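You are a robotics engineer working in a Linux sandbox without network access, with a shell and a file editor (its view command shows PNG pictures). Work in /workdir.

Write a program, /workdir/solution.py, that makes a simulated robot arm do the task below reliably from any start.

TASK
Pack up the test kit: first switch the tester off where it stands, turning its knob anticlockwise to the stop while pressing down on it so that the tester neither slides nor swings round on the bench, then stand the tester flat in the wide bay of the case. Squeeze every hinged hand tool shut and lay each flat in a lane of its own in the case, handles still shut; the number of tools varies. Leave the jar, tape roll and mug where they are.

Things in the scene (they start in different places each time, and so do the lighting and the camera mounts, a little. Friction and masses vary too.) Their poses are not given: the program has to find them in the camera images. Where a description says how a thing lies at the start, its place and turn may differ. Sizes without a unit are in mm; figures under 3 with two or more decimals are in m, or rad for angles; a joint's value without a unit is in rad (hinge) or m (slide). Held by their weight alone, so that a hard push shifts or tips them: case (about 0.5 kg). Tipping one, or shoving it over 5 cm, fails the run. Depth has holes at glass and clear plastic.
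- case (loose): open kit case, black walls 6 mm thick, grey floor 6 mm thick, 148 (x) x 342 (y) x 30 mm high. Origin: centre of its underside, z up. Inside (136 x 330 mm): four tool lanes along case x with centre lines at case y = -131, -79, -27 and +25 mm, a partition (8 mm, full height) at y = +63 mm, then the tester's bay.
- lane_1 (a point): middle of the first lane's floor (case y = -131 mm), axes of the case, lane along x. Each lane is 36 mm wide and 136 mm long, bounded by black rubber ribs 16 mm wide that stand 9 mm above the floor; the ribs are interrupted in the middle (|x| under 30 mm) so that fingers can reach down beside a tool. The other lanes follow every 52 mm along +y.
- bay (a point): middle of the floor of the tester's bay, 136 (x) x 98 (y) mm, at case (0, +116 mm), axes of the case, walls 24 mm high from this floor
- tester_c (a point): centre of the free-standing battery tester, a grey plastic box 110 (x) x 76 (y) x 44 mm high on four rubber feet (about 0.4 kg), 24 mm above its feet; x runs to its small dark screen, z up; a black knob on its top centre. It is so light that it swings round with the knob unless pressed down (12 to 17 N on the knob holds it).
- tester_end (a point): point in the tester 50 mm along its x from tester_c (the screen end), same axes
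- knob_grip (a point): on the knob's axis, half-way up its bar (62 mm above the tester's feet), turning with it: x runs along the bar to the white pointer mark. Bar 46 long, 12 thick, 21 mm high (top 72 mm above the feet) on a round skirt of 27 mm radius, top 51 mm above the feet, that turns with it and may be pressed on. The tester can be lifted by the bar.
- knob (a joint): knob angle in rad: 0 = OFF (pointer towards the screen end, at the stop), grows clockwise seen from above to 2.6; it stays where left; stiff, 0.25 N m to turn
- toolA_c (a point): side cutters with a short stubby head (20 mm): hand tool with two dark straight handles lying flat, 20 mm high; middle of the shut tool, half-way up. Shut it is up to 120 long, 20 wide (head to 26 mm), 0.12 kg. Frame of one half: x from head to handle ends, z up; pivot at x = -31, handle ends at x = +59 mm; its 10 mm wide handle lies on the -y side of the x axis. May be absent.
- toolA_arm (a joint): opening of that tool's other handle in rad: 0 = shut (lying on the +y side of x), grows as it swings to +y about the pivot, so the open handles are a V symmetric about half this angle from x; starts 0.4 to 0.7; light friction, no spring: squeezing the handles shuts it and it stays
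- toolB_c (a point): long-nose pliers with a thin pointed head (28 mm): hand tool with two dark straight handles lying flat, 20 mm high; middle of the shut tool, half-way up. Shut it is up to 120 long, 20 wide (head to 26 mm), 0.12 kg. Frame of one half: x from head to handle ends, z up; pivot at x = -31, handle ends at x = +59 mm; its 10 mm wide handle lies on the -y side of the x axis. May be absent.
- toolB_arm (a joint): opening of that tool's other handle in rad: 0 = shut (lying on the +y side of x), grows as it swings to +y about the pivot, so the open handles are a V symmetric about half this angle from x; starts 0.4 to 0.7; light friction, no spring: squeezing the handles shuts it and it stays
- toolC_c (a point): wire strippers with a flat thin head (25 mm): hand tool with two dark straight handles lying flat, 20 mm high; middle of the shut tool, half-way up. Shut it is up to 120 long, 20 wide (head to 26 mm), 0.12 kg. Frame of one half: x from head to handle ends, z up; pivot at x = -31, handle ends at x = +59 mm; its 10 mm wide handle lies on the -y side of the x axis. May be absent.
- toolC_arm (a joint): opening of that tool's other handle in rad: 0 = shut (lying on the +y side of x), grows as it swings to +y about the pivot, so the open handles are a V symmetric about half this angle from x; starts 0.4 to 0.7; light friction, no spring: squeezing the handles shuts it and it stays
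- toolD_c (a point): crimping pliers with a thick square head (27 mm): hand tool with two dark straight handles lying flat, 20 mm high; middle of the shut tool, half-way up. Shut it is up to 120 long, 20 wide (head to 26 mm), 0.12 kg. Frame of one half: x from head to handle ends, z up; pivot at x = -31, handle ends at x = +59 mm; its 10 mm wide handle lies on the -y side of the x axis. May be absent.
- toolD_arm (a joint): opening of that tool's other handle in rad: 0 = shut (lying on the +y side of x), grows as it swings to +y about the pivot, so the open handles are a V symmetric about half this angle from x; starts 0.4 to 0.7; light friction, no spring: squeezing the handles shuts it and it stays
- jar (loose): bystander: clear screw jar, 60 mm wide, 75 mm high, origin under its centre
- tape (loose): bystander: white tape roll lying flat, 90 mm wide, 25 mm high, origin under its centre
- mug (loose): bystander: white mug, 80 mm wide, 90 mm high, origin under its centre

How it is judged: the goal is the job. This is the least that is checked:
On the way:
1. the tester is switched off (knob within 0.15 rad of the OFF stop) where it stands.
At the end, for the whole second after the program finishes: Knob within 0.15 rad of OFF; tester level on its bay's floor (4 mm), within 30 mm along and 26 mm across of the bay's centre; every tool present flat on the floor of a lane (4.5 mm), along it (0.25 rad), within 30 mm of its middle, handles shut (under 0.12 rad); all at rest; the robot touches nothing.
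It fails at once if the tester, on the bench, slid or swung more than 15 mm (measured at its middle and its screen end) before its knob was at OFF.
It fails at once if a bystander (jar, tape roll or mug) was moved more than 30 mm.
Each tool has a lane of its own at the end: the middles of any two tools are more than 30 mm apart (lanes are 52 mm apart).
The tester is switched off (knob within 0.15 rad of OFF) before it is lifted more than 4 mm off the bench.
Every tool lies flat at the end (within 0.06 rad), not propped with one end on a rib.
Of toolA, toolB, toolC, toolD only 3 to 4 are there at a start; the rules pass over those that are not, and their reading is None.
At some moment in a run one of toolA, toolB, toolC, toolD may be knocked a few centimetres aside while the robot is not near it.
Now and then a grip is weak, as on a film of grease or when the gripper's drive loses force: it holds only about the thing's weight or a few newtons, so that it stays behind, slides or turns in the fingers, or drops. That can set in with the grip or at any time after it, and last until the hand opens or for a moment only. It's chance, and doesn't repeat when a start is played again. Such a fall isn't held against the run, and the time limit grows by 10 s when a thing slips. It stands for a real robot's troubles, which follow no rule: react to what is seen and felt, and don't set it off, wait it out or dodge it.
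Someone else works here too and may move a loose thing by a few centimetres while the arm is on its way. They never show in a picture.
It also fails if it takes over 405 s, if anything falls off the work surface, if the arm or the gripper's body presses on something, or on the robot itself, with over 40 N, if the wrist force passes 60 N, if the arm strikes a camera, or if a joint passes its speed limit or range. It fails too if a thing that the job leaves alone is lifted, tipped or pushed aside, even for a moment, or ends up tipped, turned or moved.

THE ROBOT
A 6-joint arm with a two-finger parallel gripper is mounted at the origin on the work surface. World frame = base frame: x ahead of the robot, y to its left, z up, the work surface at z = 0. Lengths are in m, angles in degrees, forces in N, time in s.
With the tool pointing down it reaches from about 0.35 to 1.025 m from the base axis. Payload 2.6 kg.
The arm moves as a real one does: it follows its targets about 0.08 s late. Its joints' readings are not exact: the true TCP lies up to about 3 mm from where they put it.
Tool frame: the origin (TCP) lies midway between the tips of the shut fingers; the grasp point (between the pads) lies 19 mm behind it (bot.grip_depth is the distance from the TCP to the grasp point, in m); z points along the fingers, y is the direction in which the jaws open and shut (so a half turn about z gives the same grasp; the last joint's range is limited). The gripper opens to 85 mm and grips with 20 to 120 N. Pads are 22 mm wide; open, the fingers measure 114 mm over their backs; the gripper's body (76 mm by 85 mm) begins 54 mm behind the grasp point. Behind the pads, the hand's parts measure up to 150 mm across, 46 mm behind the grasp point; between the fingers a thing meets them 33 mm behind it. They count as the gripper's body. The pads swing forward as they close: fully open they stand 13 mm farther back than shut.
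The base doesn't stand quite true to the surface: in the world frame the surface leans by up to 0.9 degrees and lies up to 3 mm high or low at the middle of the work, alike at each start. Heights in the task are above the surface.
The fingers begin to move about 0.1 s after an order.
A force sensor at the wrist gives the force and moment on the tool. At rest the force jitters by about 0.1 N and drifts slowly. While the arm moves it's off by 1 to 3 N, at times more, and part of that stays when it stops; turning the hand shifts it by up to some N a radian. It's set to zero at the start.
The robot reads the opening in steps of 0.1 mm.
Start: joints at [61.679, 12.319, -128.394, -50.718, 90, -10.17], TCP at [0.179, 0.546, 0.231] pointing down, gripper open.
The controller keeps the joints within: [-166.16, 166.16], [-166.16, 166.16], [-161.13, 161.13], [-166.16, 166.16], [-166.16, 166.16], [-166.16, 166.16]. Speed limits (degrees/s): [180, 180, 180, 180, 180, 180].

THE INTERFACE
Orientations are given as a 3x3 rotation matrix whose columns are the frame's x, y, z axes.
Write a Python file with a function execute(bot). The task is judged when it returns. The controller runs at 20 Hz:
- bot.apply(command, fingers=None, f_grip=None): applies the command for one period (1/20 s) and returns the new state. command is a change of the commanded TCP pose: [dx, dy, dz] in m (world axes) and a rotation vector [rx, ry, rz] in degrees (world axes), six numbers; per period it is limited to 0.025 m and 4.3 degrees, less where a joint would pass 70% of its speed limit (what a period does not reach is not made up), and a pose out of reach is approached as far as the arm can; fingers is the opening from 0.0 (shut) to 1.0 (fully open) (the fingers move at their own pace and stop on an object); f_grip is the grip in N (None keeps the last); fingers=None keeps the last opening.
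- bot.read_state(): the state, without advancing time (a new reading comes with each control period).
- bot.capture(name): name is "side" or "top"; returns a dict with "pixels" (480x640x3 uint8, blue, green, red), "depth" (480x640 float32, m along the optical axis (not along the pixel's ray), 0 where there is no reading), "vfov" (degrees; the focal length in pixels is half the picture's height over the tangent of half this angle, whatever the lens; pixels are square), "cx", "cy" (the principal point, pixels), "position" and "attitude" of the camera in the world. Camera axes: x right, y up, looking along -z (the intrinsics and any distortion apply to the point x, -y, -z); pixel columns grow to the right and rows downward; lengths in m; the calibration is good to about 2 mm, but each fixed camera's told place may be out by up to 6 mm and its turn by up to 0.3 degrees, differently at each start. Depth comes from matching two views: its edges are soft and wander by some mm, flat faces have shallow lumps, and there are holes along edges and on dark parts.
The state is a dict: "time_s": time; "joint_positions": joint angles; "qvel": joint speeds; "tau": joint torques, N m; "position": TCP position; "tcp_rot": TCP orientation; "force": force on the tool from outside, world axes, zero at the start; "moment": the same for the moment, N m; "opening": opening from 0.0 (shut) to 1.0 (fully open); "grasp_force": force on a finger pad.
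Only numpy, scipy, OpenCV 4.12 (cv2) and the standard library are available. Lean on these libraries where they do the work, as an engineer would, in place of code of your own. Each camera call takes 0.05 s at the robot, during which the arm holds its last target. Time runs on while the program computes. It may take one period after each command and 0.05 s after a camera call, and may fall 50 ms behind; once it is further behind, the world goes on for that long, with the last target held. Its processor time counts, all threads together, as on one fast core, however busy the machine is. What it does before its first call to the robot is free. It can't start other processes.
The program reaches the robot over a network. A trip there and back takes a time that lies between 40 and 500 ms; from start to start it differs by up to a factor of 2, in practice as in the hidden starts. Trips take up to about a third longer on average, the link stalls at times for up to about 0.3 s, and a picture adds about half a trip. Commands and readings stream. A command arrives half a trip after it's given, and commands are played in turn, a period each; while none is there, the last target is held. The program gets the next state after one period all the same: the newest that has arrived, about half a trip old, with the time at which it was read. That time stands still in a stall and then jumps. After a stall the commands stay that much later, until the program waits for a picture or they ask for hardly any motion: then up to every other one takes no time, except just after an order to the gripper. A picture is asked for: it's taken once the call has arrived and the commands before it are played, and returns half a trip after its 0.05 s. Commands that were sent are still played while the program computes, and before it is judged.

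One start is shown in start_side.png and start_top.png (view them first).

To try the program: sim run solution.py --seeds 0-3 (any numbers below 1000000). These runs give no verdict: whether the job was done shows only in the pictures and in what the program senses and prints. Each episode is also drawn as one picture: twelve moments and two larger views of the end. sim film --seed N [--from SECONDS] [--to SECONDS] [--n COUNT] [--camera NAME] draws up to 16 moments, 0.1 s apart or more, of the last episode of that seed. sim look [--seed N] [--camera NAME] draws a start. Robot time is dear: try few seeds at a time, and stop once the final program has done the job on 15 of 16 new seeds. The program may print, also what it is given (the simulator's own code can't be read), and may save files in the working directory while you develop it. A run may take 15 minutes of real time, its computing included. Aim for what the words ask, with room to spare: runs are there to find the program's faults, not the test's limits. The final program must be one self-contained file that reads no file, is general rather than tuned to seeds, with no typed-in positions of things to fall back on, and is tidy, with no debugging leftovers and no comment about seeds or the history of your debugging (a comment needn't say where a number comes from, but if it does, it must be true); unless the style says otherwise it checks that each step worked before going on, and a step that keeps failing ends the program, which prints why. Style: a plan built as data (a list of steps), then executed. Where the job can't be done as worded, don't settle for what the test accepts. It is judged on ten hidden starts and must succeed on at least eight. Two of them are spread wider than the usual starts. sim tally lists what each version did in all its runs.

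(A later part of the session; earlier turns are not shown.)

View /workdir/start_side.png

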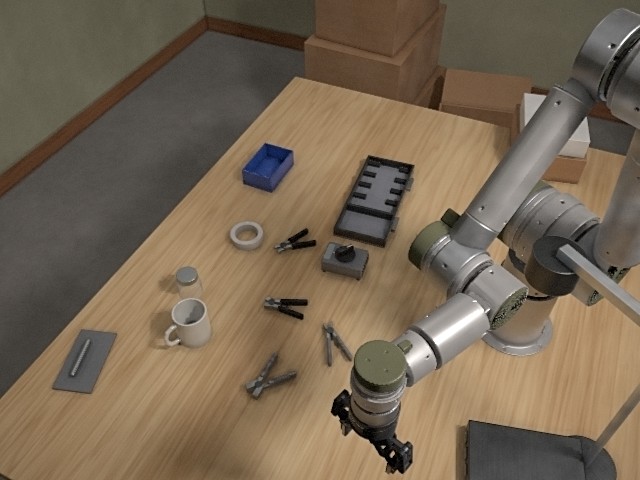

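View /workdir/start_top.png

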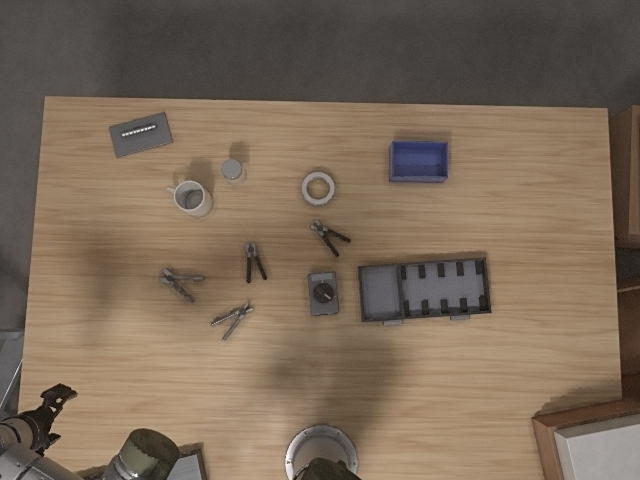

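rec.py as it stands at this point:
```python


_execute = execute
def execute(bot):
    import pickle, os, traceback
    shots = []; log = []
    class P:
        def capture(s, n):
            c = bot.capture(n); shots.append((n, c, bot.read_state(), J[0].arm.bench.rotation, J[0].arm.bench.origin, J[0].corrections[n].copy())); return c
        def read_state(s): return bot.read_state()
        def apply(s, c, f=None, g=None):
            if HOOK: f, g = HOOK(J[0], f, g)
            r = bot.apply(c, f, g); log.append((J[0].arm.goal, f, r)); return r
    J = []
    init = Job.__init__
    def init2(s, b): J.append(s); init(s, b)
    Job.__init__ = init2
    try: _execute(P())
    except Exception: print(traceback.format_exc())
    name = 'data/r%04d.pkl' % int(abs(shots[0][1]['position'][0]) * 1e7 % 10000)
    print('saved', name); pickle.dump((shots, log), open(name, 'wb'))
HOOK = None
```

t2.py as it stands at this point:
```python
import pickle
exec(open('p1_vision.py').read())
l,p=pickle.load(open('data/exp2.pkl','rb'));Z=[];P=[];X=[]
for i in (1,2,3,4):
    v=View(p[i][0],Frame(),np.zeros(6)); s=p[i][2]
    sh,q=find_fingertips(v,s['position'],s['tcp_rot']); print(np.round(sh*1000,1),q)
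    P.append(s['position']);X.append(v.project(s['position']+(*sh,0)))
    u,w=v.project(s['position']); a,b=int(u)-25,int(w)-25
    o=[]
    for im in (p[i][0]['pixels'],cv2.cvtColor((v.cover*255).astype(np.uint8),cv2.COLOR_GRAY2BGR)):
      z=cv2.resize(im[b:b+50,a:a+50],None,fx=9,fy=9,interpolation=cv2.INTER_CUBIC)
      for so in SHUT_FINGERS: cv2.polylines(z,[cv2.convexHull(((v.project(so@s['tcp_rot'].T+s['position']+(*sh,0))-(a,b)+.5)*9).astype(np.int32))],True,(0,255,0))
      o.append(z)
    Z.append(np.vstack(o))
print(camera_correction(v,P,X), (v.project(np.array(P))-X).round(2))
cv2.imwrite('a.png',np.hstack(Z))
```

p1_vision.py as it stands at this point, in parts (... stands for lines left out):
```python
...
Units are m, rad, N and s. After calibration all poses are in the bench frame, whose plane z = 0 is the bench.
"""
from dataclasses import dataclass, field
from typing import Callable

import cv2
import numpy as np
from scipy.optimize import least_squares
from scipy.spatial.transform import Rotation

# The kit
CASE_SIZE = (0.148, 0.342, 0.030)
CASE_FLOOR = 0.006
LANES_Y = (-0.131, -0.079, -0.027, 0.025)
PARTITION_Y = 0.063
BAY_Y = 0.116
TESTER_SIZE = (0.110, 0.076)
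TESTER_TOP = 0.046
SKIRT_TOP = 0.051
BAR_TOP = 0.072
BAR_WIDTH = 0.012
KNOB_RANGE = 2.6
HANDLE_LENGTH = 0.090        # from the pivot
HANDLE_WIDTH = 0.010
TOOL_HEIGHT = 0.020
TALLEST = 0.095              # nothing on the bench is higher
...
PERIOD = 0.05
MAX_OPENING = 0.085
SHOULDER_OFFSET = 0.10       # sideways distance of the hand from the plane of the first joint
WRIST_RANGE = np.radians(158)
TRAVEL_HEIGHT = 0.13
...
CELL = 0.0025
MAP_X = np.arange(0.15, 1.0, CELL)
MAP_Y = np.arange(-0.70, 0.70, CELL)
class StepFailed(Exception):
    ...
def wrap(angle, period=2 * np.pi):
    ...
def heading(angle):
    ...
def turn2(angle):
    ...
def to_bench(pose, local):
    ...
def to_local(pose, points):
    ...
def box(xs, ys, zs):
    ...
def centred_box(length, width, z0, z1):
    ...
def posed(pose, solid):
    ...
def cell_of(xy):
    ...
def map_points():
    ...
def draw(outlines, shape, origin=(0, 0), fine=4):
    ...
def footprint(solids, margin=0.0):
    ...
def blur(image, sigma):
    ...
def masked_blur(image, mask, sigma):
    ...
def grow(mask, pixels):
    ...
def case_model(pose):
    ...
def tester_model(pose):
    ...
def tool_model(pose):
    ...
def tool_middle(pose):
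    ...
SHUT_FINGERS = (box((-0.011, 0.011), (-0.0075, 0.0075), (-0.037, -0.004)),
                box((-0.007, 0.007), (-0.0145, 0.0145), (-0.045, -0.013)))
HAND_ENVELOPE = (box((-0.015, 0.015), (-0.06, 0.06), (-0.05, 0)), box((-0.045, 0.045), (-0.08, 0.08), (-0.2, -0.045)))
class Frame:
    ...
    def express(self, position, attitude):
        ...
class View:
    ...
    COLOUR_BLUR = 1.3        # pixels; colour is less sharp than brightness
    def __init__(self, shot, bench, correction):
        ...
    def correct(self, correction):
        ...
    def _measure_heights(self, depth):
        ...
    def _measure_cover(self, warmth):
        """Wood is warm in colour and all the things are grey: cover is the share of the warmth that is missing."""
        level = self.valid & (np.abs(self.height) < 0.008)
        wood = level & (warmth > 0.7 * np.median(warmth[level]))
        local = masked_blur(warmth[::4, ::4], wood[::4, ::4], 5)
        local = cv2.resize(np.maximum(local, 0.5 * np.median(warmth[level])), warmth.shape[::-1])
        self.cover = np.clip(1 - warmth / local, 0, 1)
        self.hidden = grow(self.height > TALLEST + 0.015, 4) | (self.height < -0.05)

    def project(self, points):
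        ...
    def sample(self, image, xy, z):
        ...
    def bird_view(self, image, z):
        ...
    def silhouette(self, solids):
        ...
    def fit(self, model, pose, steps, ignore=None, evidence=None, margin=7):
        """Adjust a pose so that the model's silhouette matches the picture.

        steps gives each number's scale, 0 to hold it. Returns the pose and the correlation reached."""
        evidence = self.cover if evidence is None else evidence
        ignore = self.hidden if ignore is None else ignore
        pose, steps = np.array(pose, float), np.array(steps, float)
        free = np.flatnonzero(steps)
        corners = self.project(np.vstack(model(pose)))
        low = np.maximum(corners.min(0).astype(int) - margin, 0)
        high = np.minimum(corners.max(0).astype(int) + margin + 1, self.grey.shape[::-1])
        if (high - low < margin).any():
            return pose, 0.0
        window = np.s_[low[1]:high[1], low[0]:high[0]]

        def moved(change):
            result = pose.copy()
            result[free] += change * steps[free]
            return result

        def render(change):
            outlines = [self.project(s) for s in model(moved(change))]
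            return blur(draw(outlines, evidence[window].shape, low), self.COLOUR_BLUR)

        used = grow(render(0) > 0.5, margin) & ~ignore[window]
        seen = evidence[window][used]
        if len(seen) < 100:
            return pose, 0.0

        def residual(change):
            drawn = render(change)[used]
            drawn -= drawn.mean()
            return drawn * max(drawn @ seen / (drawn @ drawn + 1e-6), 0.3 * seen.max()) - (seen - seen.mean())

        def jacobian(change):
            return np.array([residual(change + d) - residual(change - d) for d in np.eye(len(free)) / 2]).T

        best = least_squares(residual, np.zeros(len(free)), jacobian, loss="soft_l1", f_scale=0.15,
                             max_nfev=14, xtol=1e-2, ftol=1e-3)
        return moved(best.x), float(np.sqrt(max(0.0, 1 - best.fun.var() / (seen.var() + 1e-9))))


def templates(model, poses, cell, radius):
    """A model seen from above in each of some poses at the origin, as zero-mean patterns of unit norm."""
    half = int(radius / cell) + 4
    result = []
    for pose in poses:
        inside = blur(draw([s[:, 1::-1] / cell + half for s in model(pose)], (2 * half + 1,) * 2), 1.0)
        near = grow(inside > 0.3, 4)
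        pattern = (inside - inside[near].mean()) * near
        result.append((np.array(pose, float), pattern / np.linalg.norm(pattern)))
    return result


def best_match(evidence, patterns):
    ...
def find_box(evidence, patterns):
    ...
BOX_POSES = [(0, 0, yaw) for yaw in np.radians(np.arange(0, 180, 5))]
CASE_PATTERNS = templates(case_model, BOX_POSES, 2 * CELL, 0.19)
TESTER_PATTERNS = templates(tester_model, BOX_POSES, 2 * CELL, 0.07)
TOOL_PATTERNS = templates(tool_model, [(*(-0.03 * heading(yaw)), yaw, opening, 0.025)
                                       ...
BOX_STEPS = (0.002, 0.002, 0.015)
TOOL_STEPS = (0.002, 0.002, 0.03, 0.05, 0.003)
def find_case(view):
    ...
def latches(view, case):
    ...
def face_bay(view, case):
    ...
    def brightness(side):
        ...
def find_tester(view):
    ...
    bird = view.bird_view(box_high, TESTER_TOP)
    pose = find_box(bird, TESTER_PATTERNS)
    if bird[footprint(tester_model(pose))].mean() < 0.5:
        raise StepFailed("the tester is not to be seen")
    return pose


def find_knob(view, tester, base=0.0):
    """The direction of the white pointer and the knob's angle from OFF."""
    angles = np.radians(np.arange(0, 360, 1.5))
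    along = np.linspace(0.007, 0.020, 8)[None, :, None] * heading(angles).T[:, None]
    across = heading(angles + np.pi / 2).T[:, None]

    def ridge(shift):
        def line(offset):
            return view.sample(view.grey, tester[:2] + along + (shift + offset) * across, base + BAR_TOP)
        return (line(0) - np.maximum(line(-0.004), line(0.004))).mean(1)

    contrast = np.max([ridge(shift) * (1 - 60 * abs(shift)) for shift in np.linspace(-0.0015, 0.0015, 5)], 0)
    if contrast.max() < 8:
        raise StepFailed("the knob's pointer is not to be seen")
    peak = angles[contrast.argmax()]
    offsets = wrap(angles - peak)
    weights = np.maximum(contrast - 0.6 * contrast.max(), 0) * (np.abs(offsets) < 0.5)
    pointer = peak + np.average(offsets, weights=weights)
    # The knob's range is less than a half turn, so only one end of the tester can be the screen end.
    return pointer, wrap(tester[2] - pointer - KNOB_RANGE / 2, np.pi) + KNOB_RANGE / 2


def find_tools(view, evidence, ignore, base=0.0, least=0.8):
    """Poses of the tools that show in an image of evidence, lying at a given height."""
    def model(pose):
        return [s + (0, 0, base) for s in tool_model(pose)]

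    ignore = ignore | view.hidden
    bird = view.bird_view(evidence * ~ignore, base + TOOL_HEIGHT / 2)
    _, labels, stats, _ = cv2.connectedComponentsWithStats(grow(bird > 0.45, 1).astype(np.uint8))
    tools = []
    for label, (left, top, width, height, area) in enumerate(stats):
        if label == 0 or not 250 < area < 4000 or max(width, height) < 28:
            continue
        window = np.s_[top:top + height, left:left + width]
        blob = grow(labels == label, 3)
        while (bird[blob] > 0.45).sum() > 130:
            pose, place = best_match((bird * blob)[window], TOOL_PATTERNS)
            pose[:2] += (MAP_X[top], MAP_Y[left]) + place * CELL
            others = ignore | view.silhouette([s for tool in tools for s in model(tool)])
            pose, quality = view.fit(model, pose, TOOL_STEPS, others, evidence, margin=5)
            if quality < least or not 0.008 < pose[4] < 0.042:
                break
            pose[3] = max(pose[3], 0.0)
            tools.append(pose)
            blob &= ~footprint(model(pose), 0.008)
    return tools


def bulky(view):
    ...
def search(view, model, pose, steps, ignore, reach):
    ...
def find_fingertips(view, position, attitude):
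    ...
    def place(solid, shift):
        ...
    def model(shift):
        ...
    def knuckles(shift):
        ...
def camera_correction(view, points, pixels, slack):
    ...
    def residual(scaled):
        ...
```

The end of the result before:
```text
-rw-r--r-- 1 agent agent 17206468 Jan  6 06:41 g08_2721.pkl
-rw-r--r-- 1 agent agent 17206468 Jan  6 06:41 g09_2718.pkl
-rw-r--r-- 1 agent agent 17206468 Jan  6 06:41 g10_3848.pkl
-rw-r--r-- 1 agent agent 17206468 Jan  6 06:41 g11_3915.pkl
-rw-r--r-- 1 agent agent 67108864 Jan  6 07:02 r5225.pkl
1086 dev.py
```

```bash
cd /workdir; python3 - <<'E'
s=open('rec.py').read()
a=s.index("    name = ")
s=s[:a]+'''    name = 'data/r%04d.pkl' % int(abs(shots[0][1]['position'][0]) * 1e7 % 10000)
    for sh in shots:
        c = sh[1]; c['pixels'] = cv2.imencode('.png', c['pixels'])[1]; c['depth'] = cv2.imencode('.png', np.clip(c['depth'] * 5000, 0, 65535).astype(np.uint16))[1]
    print('saved', name); pickle.dump((shots[-65:], log), open(name, 'wb'))
HOOK = None
'''
open('rec.py','w').write(s)
import pickle,cv2,numpy as np
u=pickle._Unpickler(open('data/r5225.pkl','rb'))
try:u.load()
except Exception as e:print(repr(e))
sh=[v for v in u.memo.values() if isinstance(v,tuple) and len(v)==6 and v[0] in('top','side')]
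print([(x[0],round(x[2]['time_s'])) for x in sh])
for x in sh:
    c=x[1]; c['pixels'] = cv2.imencode('.png', c['pixels'])[1]; c['depth'] = cv2.imencode('.png', np.clip(c['depth'] * 5000, 0, 65535).astype(np.uint16))[1]
pickle.dump((sh,[]),open('data/r5225.pkl','wb'))
E
cat > lib.py <<'E'
import pickle
exec(open('p1_vision.py').read()+open('p2_arm.py').read()+open('p3_job.py').read())
def load(n):
    sh,log=pickle.load(open('data/r%s.pkl'%n,'rb'))
    for x in sh:
        c=x[1]; c['pixels']=cv2.imdecode(c['pixels'],1); c['depth']=cv2.imdecode(c['depth'],-1).astype(np.float32)/5000
    return sh,log
def mk(xs):
    x=xs[0]; D=np.array([y[1]['depth'] for y in xs]); v=View(dict(x[1],depth=D.sum(0)/np.maximum((D>0).sum(0),1).astype(np.float32)),Frame(x[3],x[4]),x[5]); v.px=x[1]['pixels']; v.t=x[2]['time_s']; return v
def surveys(sh):
    o=[];i=0
    while i<len(sh)-1:
        if sh[i][0]==sh[i+1][0]=='top' and sh[i+1][2]['time_s']-sh[i][2]['time_s']<1.1: o.append(mk(sh[i:i+2])); i+=1
        i+=1
    return o
E
cat > t3.py <<'E'
from lib import *
sh,_=load(5225); V=surveys(sh); rows=[];ref=None
for v in V[1:2]+V[3:]:
    case=find_case(v); case[2]=wrap(case[2],np.pi)
    loc=np.stack(np.meshgrid(np.arange(.09,-.09,-.0006),np.arange(.19,-.19,-.0006),indexing='ij'),-1); xy=to_bench(case,loc)
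    g=v.sample(v.grey,xy,.02); h=v.sample(v.height,xy,.02)
    if ref is None: ref=g
    G=lambda x:cv2.cvtColor(np.clip(x,0,255).astype(np.uint8),cv2.COLOR_GRAY2BGR)
    rows.append(np.hstack([G(g*1.8),G(128+(g-ref)*2.5),cv2.applyColorMap(np.clip(h/.04*255,0,255).astype(np.uint8),cv2.COLORMAP_TURBO)]))
cv2.imwrite('a.png',np.vstack(rows))
S=[mk([x]) for x in sh if x[0]=='side']
cv2.imwrite('b.png',np.vstack([np.hstack([cv2.resize(v.px[100:300,270:470],None,fx=3,fy=3,interpolation=cv2.INTER_CUBIC) for v in S[5::2][:3]]),np.hstack([cv2.resize(cv2.applyColorMap(np.clip(v.height/.15*255,0,255).astype(np.uint8),cv2.COLORMAP_TURBO)[100:300,270:470],None,fx=3,fy=3) for v in S[5::2][:3]])]))
E
python3 t3.py
```

View /workdir/a.png

View /workdir/b.png

```text
EOFError()
[('top', 0), ('top', 1), ('top', 11), ('top', 20), ('top', 23), ('top', 32), ('top', 37), ('top', 38), ('side', 39), ('side', 44), ('top', 71), ('top', 71), ('side', 74), ('side', 87), ('top', 103), ('top', 103), ('side', 107), ('side', 122), ('top', 138), ('top', 138), ('side', 141), ('side', 157), ('top', 173), ('top', 173), ('side', 178), ('side', 192), ('top', 207), ('top', 207), ('side', 210), ('side', 225), ('top', 241)]
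```

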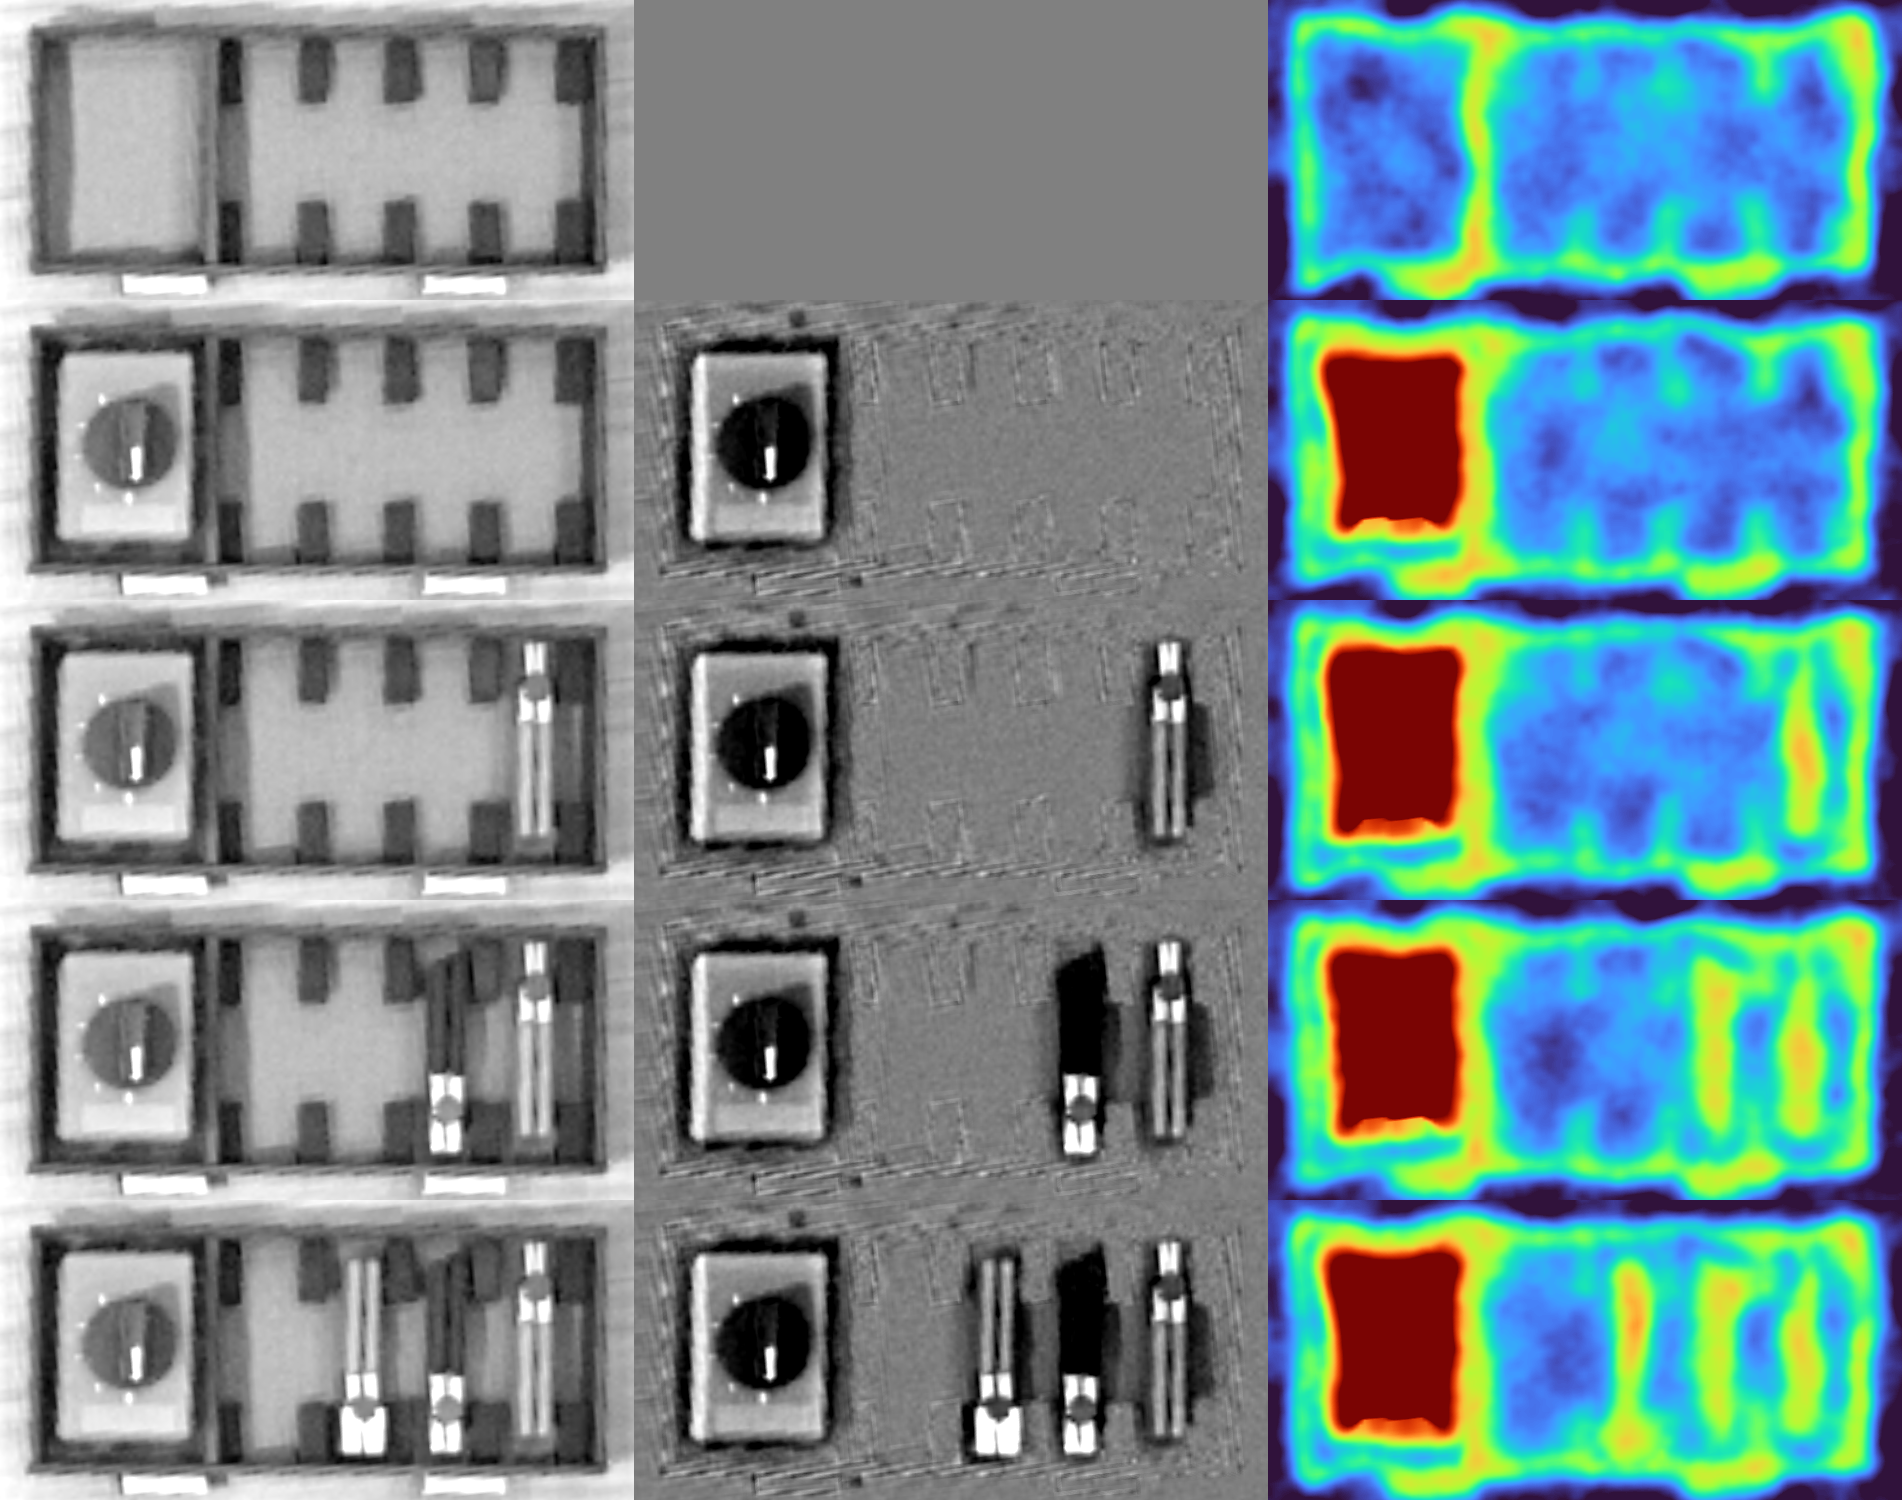

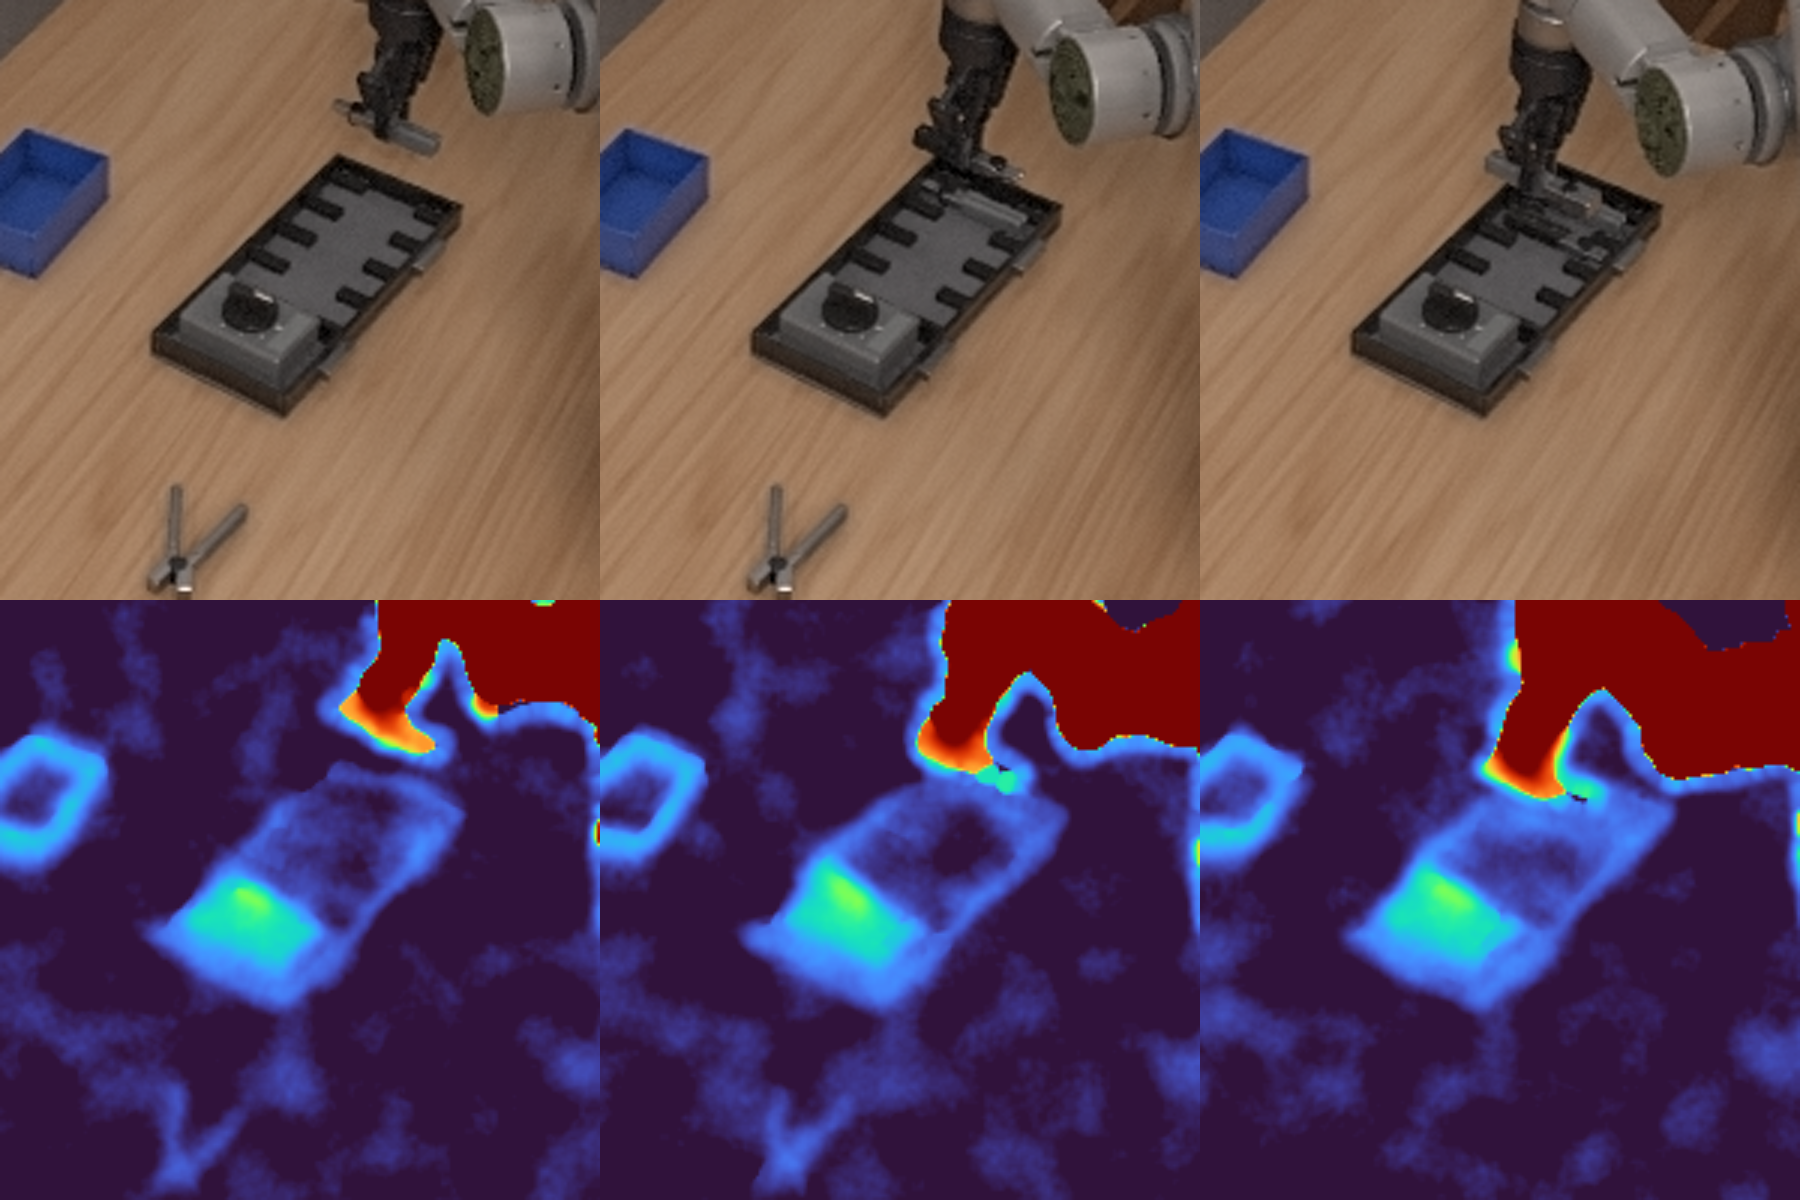

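```bash
cd /workdir; python3 - <<'E'
s=open('p1_vision.py').read()
s=s.replace("from scipy.optimize","from scipy.interpolate import PchipInterpolator\nfrom scipy.optimize")
# shared numeric optimiser
a=s.index("        evidence = self.cover if evidence is None"); b=s.index("def templates")
s=s[:a]+'''        evidence = self.cover if evidence is None else evidence
        ignore = self.hidden if ignore is None else ignore
        window, cover = self.window(model(pose), margin)

        def render(trial):
            return blur(cover(model(trial)), self.COLOUR_BLUR)

        used = grow(render(pose) > 0.5, margin) & ~ignore[window]
        seen = evidence[window][used]
        if len(seen) < 100:
            return np.array(pose, float), 0.0

        def residual(trial):
            drawn = render(trial)[used]
            drawn -= drawn.mean()
            return drawn * max(drawn @ seen / (drawn @ drawn + 1e-6), 0.3 * seen.max()) - (seen - seen.mean())

        pose, left = refine(residual, pose, steps, 0.15)
        return pose, float(np.sqrt(max(0.0, 1 - left.var() / (seen.var() + 1e-9))))

    def window(self, solids, margin):
        """The part of the picture around some solids, and a function that draws solids in it."""
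        corners = self.project(np.vstack(solids))
        size = np.array(self.grey.shape[::-1])
        low = np.clip(corners.min(0).astype(int) - margin, 0, size - 2)
        high = np.clip(corners.max(0).astype(int) + margin + 1, low + 2, size)
        return (np.s_[low[1]:high[1], low[0]:high[0]],
                lambda others: draw([self.project(s) for s in others], (high - low)[::-1], low))


def refine(residual, pose, steps, outlier):
    """Robust least squares over a pose, with differences wide enough for drawn pictures."""
    pose, steps = np.array(pose, float), np.array(steps, float)
    axes = np.diag(steps)[steps > 0]

    def jacobian(change):
        at = pose + change @ axes
        return np.array([residual(at + axis / 2) - residual(at - axis / 2) for axis in axes]).T

    best = least_squares(lambda change: residual(pose + change @ axes), np.zeros(len(axes)), jacobian,
                         loss="soft_l1", f_scale=outlier, max_nfev=14, xtol=1e-2, ftol=1e-3)
    return pose + best.x @ axes, best.fun


'''+s[b:]
a=s.index("def find_tools"); b=s.index("def bulky")
s=s[:a]+'''def find_bench_tools(view, ignore):
    """Poses of the tools that lie on the bench."""
    bird = view.bird_view(view.cover * ~ignore, TOOL_HEIGHT / 2)
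    _, labels, stats, _ = cv2.connectedComponentsWithStats(grow(bird > 0.45, 1).astype(np.uint8))
    white = view.grey > 1.05 * view.wood_grey
    tools = []
    for label, (left, top, width, height, area) in enumerate(stats):
        if label == 0 or not 250 < area < 4000 or max(width, height) < 28:
            continue
        blob = grow(labels == label, 3)
        for _ in range(5):
            if (bird[blob] > 0.45).sum() < 150:
                break
            pose, place = best_match((bird * blob)[top:top + height, left:left + width], TOOL_PATTERNS)
            pose[:2] += (MAP_X[top], MAP_Y[left]) + place * CELL
            others = ignore | view.silhouette([s for tool in tools for s in tool_model(tool)])
            blob &= ~footprint(tool_model(pose), 0.008)
            pose, quality = view.fit(tool_model, pose, TOOL_STEPS, others, margin=5)
            body = view.silhouette(tool_model(pose))
            if quality > 0.8 and 0.008 < pose[4] < 0.042 and white[body].mean() < 0.5 and others[body].mean() < 0.4:
                pose[3] = max(pose[3], 0.0)
                tools.append(pose)
    return tools


def empty_case(view, case, reference, reference_case):
    """The brightness and the heights that a view would show if the case were as empty as in a reference view."""
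    corners = centred_box(*CASE_SIZE[:2], 0.015, 0.015)[::2]
    warp = cv2.getPerspectiveTransform(reference.project(posed(reference_case, corners)).astype(np.float32),
                                       view.project(posed(case, corners)).astype(np.float32))
    grey, height = (cv2.warpPerspective(image, warp, view.grey.shape[::-1])
                    for image in (reference.grey, reference.height))
    inside = view.silhouette(case_model(case))
    return np.where(grow(inside, 1), grey, view.wood_grey), height * grow(inside, 7)


def fit_tool_looks(view, background, pose, base):
    """Refine the rough pose of a tool that is not against wood, by its handles, steel parts and pivot disc."""
    top = base + TOOL_HEIGHT - 0.002
    disc = np.c_[0.0075 * heading(np.linspace(0, 2 * np.pi, 10)).T, np.full(10, top)]
    window, cover = view.window([s + (0, 0, base) for s in tool_model(pose)], 9)
    seen, behind = np.sqrt(view.grey[window]), np.sqrt(background[window])

    def residual(trial):
        halves = [((*trial[:2], trial[2] + side * trial[3] / 2), side) for side in (-1, 1)]

        def faces(x0, x1, sign):
            return [posed(half, box((x0, x1), sign * side * np.array([0.001, 0.009]), (top,))) for half, side in halves]

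        body = cover([s + (0, 0, base) for s in tool_model(trial)])
        pivot = cover([posed(trial, disc)])
        steel = cover(faces(0, 0.021, 1) + faces(-trial[4], 0, -1)) * (1 - pivot)
        around = behind * (1 - body)
        layers = np.array([around, around * blur(body, 2.5), body, pivot, steel, cover(faces(0.022, HANDLE_LENGTH, 1))])
        layers = layers.reshape(len(layers), -1)
        shades = np.linalg.solve(layers @ layers.T + 1e-3 * np.eye(len(layers)), layers @ seen.ravel())
        return shades @ layers - seen.ravel()

    def cost(trial):
        return np.sqrt(1 + (residual(trial) / 0.5) ** 2).sum()

    middle = tool_middle(pose)
    fits = []
    for yaw in (pose[2], pose[2] + np.pi):
        starts = [np.r_[middle + turn2(yaw + turn) @ (along - 0.0325, aside), yaw + turn, pose[3], 0.025]
                  for turn in (-0.1, 0, 0.1) for along in (-0.008, 0, 0.008) for aside in (-0.005, 0, 0.005)]
        fits.append(refine(residual, min(starts, key=cost), TOOL_STEPS, 0.5)[0])
    best = min(fits, key=cost)
    best[3:] = np.clip(best[3:], (0, 0.018), (1, 0.03))
    return best


def find_case_tools(view, case, background, ignore, most):
    """Poses and underside heights of tools in or on the case, given how it looks when empty."""
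    grey, height = background
    changed = blur(np.abs(np.sqrt(view.grey) - np.sqrt(grey)), 2.0) > 0.25
    rise = view.bird_view(np.clip(view.height - height, 0, 0.022) * (changed & ~ignore), 0.025)
    area = footprint(case_model(case), 0.035)
    rise *= area
    left, top, width, rows = cv2.boundingRect(area.astype(np.uint8))
    found = []
    for _ in range(most):
        pose, place = best_match(rise[top:top + rows, left:left + width], TOOL_PATTERNS)
        pose[:2] += (MAP_X[top], MAP_Y[left]) + place * CELL
        if rise[footprint(tool_model(pose))].mean() < 0.0065:
            break
        spine = to_bench(pose, np.stack(np.meshgrid(np.linspace(0.005, 0.06, 12), (-0.003, 0.003)), -1))
        base = np.clip(np.median(view.sample(view.height, spine, 0.03)) - TOOL_HEIGHT + 0.001, CASE_FLOOR, 0.06)
        base = CASE_FLOOR if base < CASE_FLOOR + 0.006 else base
        rise[footprint(tool_model(pose), 0.01)] = 0
        pose = fit_tool_looks(view, grey, pose, base)
        rise[footprint(tool_model(pose), 0.01)] = 0
        found.append((pose, base))
    return found


'''+s[b:]
s=s.replace("        self.cover = np.clip","        self.wood_grey = cv2.resize(masked_blur(self.grey[::4, ::4], wood[::4, ::4], 8), warmth.shape[::-1])\n        self.cover = np.clip")
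s=s.replace("def find_knob(",'''def fit_tester_in_case(view, pose):
    """Refine the pose of the tester where it is not against wood, by its dark knob on its grey top.
    Returns the pose and the height of its feet."""
    local = np.stack(np.meshgrid(np.linspace(-0.035, 0.035, 9), np.linspace(-0.022, 0.022, 7)), -1)
    base = np.median(view.sample(view.height, to_bench(pose, local), 0.055)) - TESTER_TOP - 0.004
    base = CASE_FLOOR if base < CASE_FLOOR + 0.007 else base
    ring = 0.027 * heading(np.linspace(0, 2 * np.pi, 24)).T

    def top(trial):
        return [posed(trial, centred_box(*TESTER_SIZE, base + TESTER_TOP, base + TESTER_TOP))]

    window, cover = view.window(top(pose), 6)
    seen = np.sqrt(view.grey[window]).ravel()

    def residual(trial):
        skirt = np.c_[ring + trial[:2], np.full(len(ring), base + SKIRT_TOP)]
        layers = np.array([np.ones_like(seen), cover(top(trial)).ravel(), cover([skirt]).ravel()]).T
        return layers @ np.linalg.lstsq(layers, seen, rcond=None)[0] - seen

    return refine(residual, pose, BOX_STEPS, 0.5)[0], base


def find_knob(''')
open('p1_vision.py','w').write(s)
E
cat > t4.py <<'E'
from lib import *
import time,sys
for name in sys.argv[1:]:
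  sh,_=load(name); V=surveys(sh); ref=V[1]; rc=face_bay(ref,find_case(ref))
  for v in V[1:]:
    case=find_case(v); case[2]=rc[2]+wrap(case[2]-rc[2],np.pi); te=find_tester(v); b=0
    if np.linalg.norm(te[:2]-case[:2])<.15: te,b=fit_tester_in_case(v,te)
    else: te,_=v.fit(tester_model,te,BOX_STEPS)
    t=time.process_time()
    ts=v.silhouette([s+(0,0,b) for s in tester_model(te)])
    B=find_bench_tools(v,grow(v.silhouette(case_model(case))|ts,3)|bulky(v)|v.hidden)
    T=find_case_tools(v,case,empty_case(v,case,ref,rc),grow(ts,5),4)
    print(round(v.t),round(time.process_time()-t,2),len(B),'tester',(to_local(case,te[:2])*1000).round(1),round(wrap(te[2]-case[2],np.pi),3),b,'knob',round(find_knob(v,te,b)[1],3))
    for p,b in T: print('     ',(to_local(case,tool_middle(p))*1000).round(1),round(wrap(p[2]-case[2]),3),p[3:].round(3),round(b,3))
  s=mk([[x for x in sh if x[0]=='side'][0]]); print('lamp',s.points[255:270,545:555].reshape(-1,3).mean(0))
E
OPENBLAS_NUM_THREADS=1 python3 t4.py 5225
```

```text
37 1.01 4 tester [-14.3 461.1] 0.894 0 knob 1.937
71 0.98 4 tester [-13.2 460.7] 0.897 0 knob 0.08
103 0.84 4 tester [ -0.7 119.3] -0.005 0.006 knob -0.119
138 1.23 3 tester [ -0.7 119.3] -0.006 0.006 knob -0.124
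      [   5.5 -129.6] 3.131 [0.022 0.024] 0.006
173 1.39 2 tester [ -0.6 119.3] -0.005 0.006 knob -0.12
      [   5.5 -129.5] 3.135 [0.019 0.024] 0.006
      [ -3.8 -78.5] -0.057 [0.    0.025] 0.006
207 1.47 1 tester [ -0.5 119.2] -0.007 0.006 knob -0.12
      [ -3.6 -26.5] -0.001 [0.027 0.027] 0.006
      [   5.7 -129.5] 3.135 [0.019 0.025] 0.006
      [ -3.9 -78.4] -0.057 [0.    0.024] 0.006
lamp [0.01648924 0.21240588 0.45423759]
```

```bash
cd /workdir; python3 - <<'E'
s=open('p1_vision.py').read()
a=s.index("def fit_tester_in_case"); b=s.index("def find_bench_tools")
s=s[:a]+'''def unexplained(seen, layers):
    """What is left of some pixels when each layer of a drawing is given the shade that suits it best."""
    layers = np.reshape(layers, (len(layers), -1))
    shades = np.linalg.solve(layers @ layers.T + 1e-3 * np.eye(len(layers)), layers @ seen.ravel())
    return shades @ layers - seen.ravel()


def disc(xy, radius, z):
    return np.c_[xy[:2] + radius * heading(np.linspace(0, 2 * np.pi, 24)).T, np.full(24, z)]


def fit_tester_in_case(view, pose):
    """Refine the pose of the tester where it is not against wood, by its dark knob on its grey top.
    Returns the pose and the height of its feet."""
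    local = np.stack(np.meshgrid(np.linspace(-0.035, 0.035, 9), np.linspace(-0.022, 0.022, 7)), -1)
    base = np.median(view.sample(view.height, to_bench(pose, local), 0.055)) - TESTER_TOP - 0.004
    base = CASE_FLOOR if base < CASE_FLOOR + 0.007 else base
    body = centred_box(*TESTER_SIZE, base + 0.015, base + TESTER_TOP)
    window, cover = view.window([posed(pose, body)], 5)
    seen = np.sqrt(view.grey[window])

    def residual(trial):
        return unexplained(seen, [np.ones_like(seen), cover([posed(trial, body)]), cover([posed(trial, body[1::2])]),
                                  cover([disc(trial, SKIRT_RADIUS, base + SKIRT_TOP)])])

    return refine(residual, refine(residual, pose, BOX_STEPS, 0.5)[0], BOX_STEPS, 0.5)[0], base


def find_knob(view, tester, base):
    """The knob's pose (x, y, direction of the white pointer) and its angle from OFF."""
    bar = centred_box(0.046, BAR_WIDTH, base + SKIRT_TOP, base + BAR_TOP)
    mark = box((0.005, 0.021), (-0.0015, 0.0015), (base + BAR_TOP,))
    surround = [disc(tester, SKIRT_RADIUS + 0.007, base + SKIRT_TOP)]
    window, cover = view.window(surround, 1)
    used = cover(surround) > 0.5
    seen = np.sqrt(view.grey[window][used])

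    def residual(trial):
        parts = (disc(trial, SKIRT_RADIUS, base + SKIRT_TOP), posed(trial, bar), posed(trial, bar[1::2]), posed(trial, mark))
        return unexplained(seen, [np.ones_like(seen)] + [blur(cover([part]), 0.5)[used] for part in parts])

    angles = np.radians(np.arange(0, 360, 3))
    along = np.linspace(0.007, 0.019, 7)[None, :, None] * heading(angles).T[:, None]
    across = heading(angles + np.pi / 2).T[:, None]

    def line(offset):
        return view.sample(view.grey, tester[:2] + along + offset * across, base + BAR_TOP)

    contrast = np.max([(line(shift) - np.maximum(line(shift - 0.004), line(shift + 0.004))).mean(1)
                       for shift in (-0.001, 0, 0.001)], 0)
    if contrast.max() < 8:
        raise StepFailed("the knob's pointer is not to be seen")
    knob, _ = refine(residual, (*tester[:2], angles[contrast.argmax()]), (0.001, 0.001, 0.06), 0.7)
    # The knob's range is less than a half turn, so only one end of the tester can be the screen end.
    return knob, wrap(tester[2] - knob[2] - KNOB_RANGE / 2, np.pi) + KNOB_RANGE / 2


'''+s[b:]
s=s.replace("SKIRT_TOP = 0.051","SKIRT_TOP = 0.051\nSKIRT_RADIUS = 0.027")
s=s.replace("    disc = np.c_[0.0075 * heading(np.linspace(0, 2 * np.pi, 10)).T, np.full(10, top)]\n","").replace("cover([posed(trial, disc)])","cover([disc(trial, 0.0075, top)])")
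a=s.index("        layers = np.array([around"); b=s.index("    def cost(trial)")
s=s[:a]+'''        handles = cover(faces(0.022, HANDLE_LENGTH, 1))
        return unexplained(seen, [around, around * blur(body, 2.5), body, pivot, steel, handles])

'''+s[b:]
open('p1_vision.py','w').write(s)
E
cat > t5.py <<'E'
from lib import *
import glob
Z=[]
for f in sorted(glob.glob('data/g*')):
    g=pickle.load(open(f,'rb'))
    v=View(g['top'][0],Frame(),np.zeros(6)); pl=v.plane
    n=np.array([-pl[0],-pl[1],1]); B=Frame(Rotation.align_vectors([n],[[0,0,1]])[0].as_matrix(),np.array([.55,0,0]));B.origin-=B.rotation@[.55,0,0]
    v=View(g['top'][0],B,np.zeros(6)); te,_=v.fit(tester_model,find_tester(v),BOX_STEPS); k,a=find_knob(v,te,0)
    s=View(g['side'][0],B,np.zeros(6)); ts,_=search(s,tester_model,te,BOX_STEPS,s.hidden,10); ks,_=find_knob(s,ts,0)
    print(((k-te)[:2]*1000).round(1),round(a,2),round(wrap(ks[2]-k[2]),3))
    loc=np.stack(np.meshgrid(np.arange(-.06,.06,.0004),np.arange(-.06,.06,.0004)),-1)
    im=cv2.cvtColor(np.clip(v.sample(v.grey,to_bench(k,loc),.072)*1.6,0,255).astype(np.uint8),cv2.COLOR_GRAY2BGR); im[150,::4]=(0,0,255);im[::4,150]=(0,0,255);Z.append(im)
cv2.imwrite('a.png',np.vstack([np.hstack(Z[:6]),np.hstack(Z[6:])]))
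P=s.points[(s.valid)&(s.points[...,2]>.1)]
m=np.zeros((480,640),bool);m[255:285,510:640]=1; 
for u,w in((560,260),(590,270),(620,295),(630,400)): print(np.median(s.points[w-3:w+3,u-3:u+3][s.valid[w-3:w+3,u-3:u+3]],0))
E
export OPENBLAS_NUM_THREADS=1; python3 t4.py 5225 | grep tester; python3 t5.py
```

View /workdir/a.png

```text
37 0.91 4 tester [-14.3 461.1] 0.894 0 knob 1.975
71 0.9 4 tester [-13.2 460.7] 0.897 0 knob 0.056
103 0.88 4 tester [ -0.7 119.2] -0.011 0.006 knob 0.009
138 0.91 3 tester [ -0.9 119.8] -0.015 0.006 knob -0.003
173 0.93 2 tester [ -0.7 119.6] -0.011 0.006 knob 0.005
207 1.05 1 tester [ -0.7 119.2] -0.008 0.006 knob 0.009
[ 0.6 -0.3] 1.7 0.225
[-0.6  0. ] 1.96 0.009
[1.2 0.7] 0.83 -0.181
[0.3 0.3] 1.97 -0.042
[-0.1 -0.5] 1.75 0.214
[ 0.8 -0.1] 1.13 0.026
[ 0.8 -1.2] 1.68 0.157
[-0.4 -1.5] 2.25 0.007
[0.1 0.3] 1.61 0.238
[-0.4 -1.9] 1.22 0.129
[-0.3  0.6] 1.1 -0.103
[ 0.  -1.4] 1.63 0.106
[-0.01402157  0.19173238  0.43794492]
[-0.06038368  0.19727148  0.44160073]
[-0.10778377  0.23644494  0.44629784]
[-0.19216434  0.29569515  0.29188487]
```

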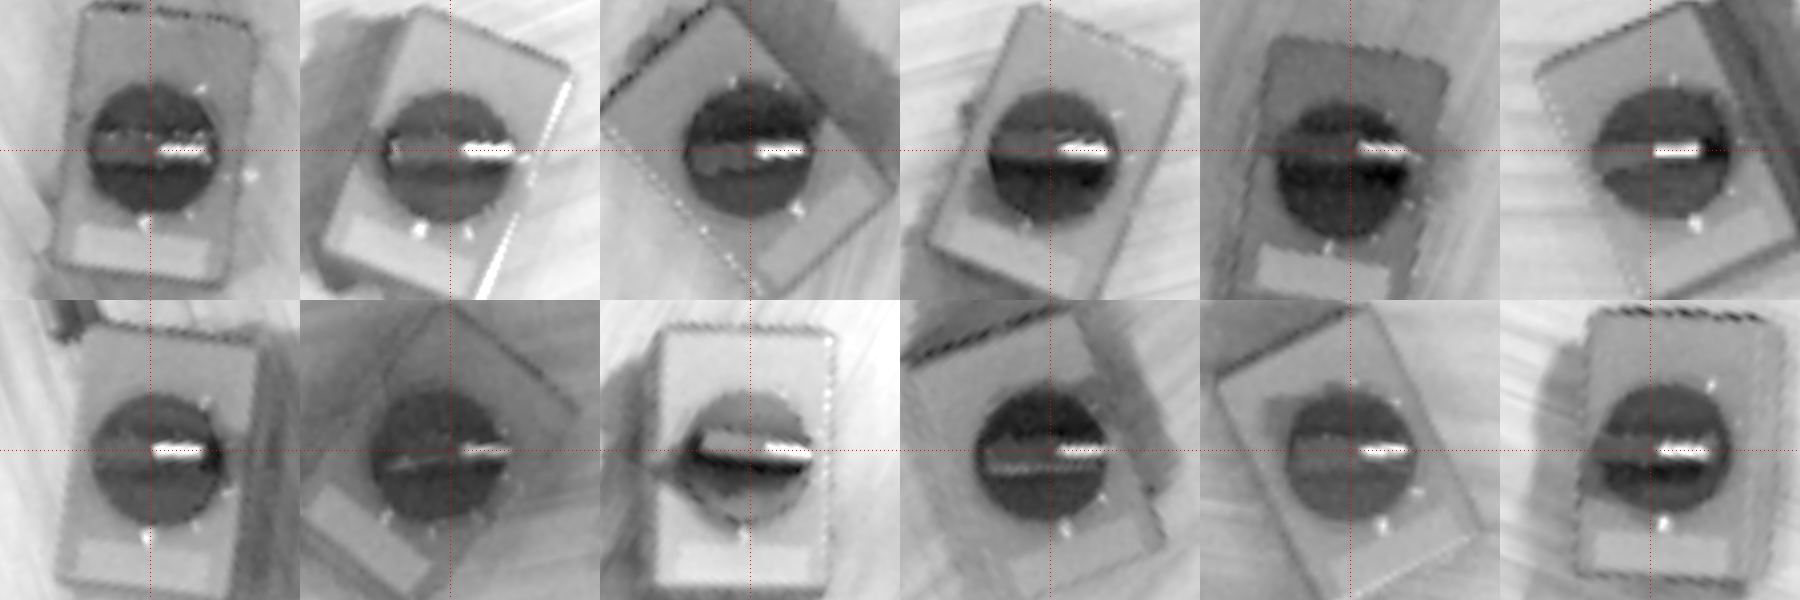

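```bash
cd /workdir; cat > t6.py <<'E'
from lib import *
import glob
D=[]
for f in sorted(glob.glob('data/g*')):
    g=pickle.load(open(f,'rb'))
    v=View(g['top'][0],Frame(),np.zeros(6)); pl=v.plane
    n=np.array([-pl[0],-pl[1],1]); B=Frame(Rotation.align_vectors([n],[[0,0,1]])[0].as_matrix(),np.array([.55,0,0]));B.origin-=B.rotation@[.55,0,0]
    v=View(g['top'][0],B,np.zeros(6)); te,_=v.fit(tester_model,find_tester(v),BOX_STEPS); k,a=find_knob(v,te,0)
    s=View(g['side'][0],B,np.zeros(6)); ts,_=search(s,tester_model,te,BOX_STEPS,s.hidden,10)
    D.append((v,k,s,np.r_[ts[:2],k[2]],te))
def fit(view,k,zt,r0,r1,R,w):
    bar = centred_box(0.046, BAR_WIDTH, SKIRT_TOP, zt); mark = box((r0,r1), (-w,w), (zt,))
    surround = [disc(k, .034, SKIRT_TOP)]; surround+=[posed(k,centred_box(.052,.02,.07,.082))]
    window, cover = view.window(surround, 1); used = cover(surround) > 0.5; seen = np.sqrt(view.grey[window][used])
    def residual(trial):
        parts = (disc(trial, R, SKIRT_TOP), posed(trial, bar), posed(trial, bar[1::2]), posed(trial, mark))
        return unexplained(seen, [np.ones_like(seen)] + [blur(cover([part]), 0.4)[used] for part in parts])
    p,r=refine(residual,k,(.001,.001,.06),.7); return p,np.sqrt(1+(r/.7)**2).mean()
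def ev(*a):
    o=[(fit(v,k,*a),fit(s,ks,*a),te) for v,k,s,ks,te in D]
    d=np.array([wrap(x[0][0][2]-x[1][0][2]) for x in o])
    print(a,np.mean([x[0][1] for x in o]).round(4),np.mean([x[1][1] for x in o]).round(4),d.std().round(3),abs(d).max().round(2),(np.array([x[0][0][:2]-x[2][:2] for x in o])*1000).mean(0).round(1))
for zt in(.072,.074,.076,.078,.08): ev(zt,.004,.022,.027,.0015)
for r0,r1 in((.002,.02),(.004,.02),(.002,.022),(.005,.023),(.003,.021)): ev(.075,r0,r1,.027,.0015)
for R in (.025,.026): ev(.075,.003,.022,R,.0015)
for w in (.001,.002): ev(.075,.003,.022,.026,w)
E
OPENBLAS_NUM_THREADS=1 python3 t6.py
```

```text
(0.072, 0.004, 0.022, 0.027, 0.0015) 1.3617 1.5344 0.117 0.25 [ 0.2 -0.4]
(0.074, 0.004, 0.022, 0.027, 0.0015) 1.3558 1.4954 0.084 0.17 [ 0.2 -0.4]
(0.076, 0.004, 0.022, 0.027, 0.0015) 1.3527 1.4859 0.057 0.1 [ 0.1 -0.5]
(0.078, 0.004, 0.022, 0.027, 0.0015) 1.3537 1.4863 0.057 0.18 [ 0.1 -0.6]
(0.08, 0.004, 0.022, 0.027, 0.0015) 1.3557 1.5065 0.085 0.22 [ 0.  -0.6]
(0.075, 0.002, 0.02, 0.027, 0.0015) 1.363 1.4855 0.073 0.14 [ 0.1 -0.4]
(0.075, 0.004, 0.02, 0.027, 0.0015) 1.3572 1.4892 0.072 0.14 [ 0.1 -0.4]
(0.075, 0.002, 0.022, 0.027, 0.0015) 1.3583 1.4869 0.062 0.14 [ 0.1 -0.4]
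(0.075, 0.005, 0.023, 0.027, 0.0015) 1.3597 1.4934 0.073 0.14 [ 0.2 -0.5]
(0.075, 0.003, 0.021, 0.027, 0.0015) 1.3559 1.4858 0.07 0.13 [ 0.1 -0.4]
(0.075, 0.003, 0.022, 0.025, 0.0015) 1.4737 1.6441 0.063 0.17 [ 0.2 -0.5]
(0.075, 0.003, 0.022, 0.026, 0.0015) 1.3921 1.5535 0.071 0.16 [ 0.1 -0.5]
(0.075, 0.003, 0.022, 0.026, 0.001) 1.401 1.5626 0.067 0.13 [ 0.1 -0.4]
(0.075, 0.003, 0.022, 0.026, 0.002) 1.3911 1.5453 0.069 0.16 [ 0.1 -0.5]
```

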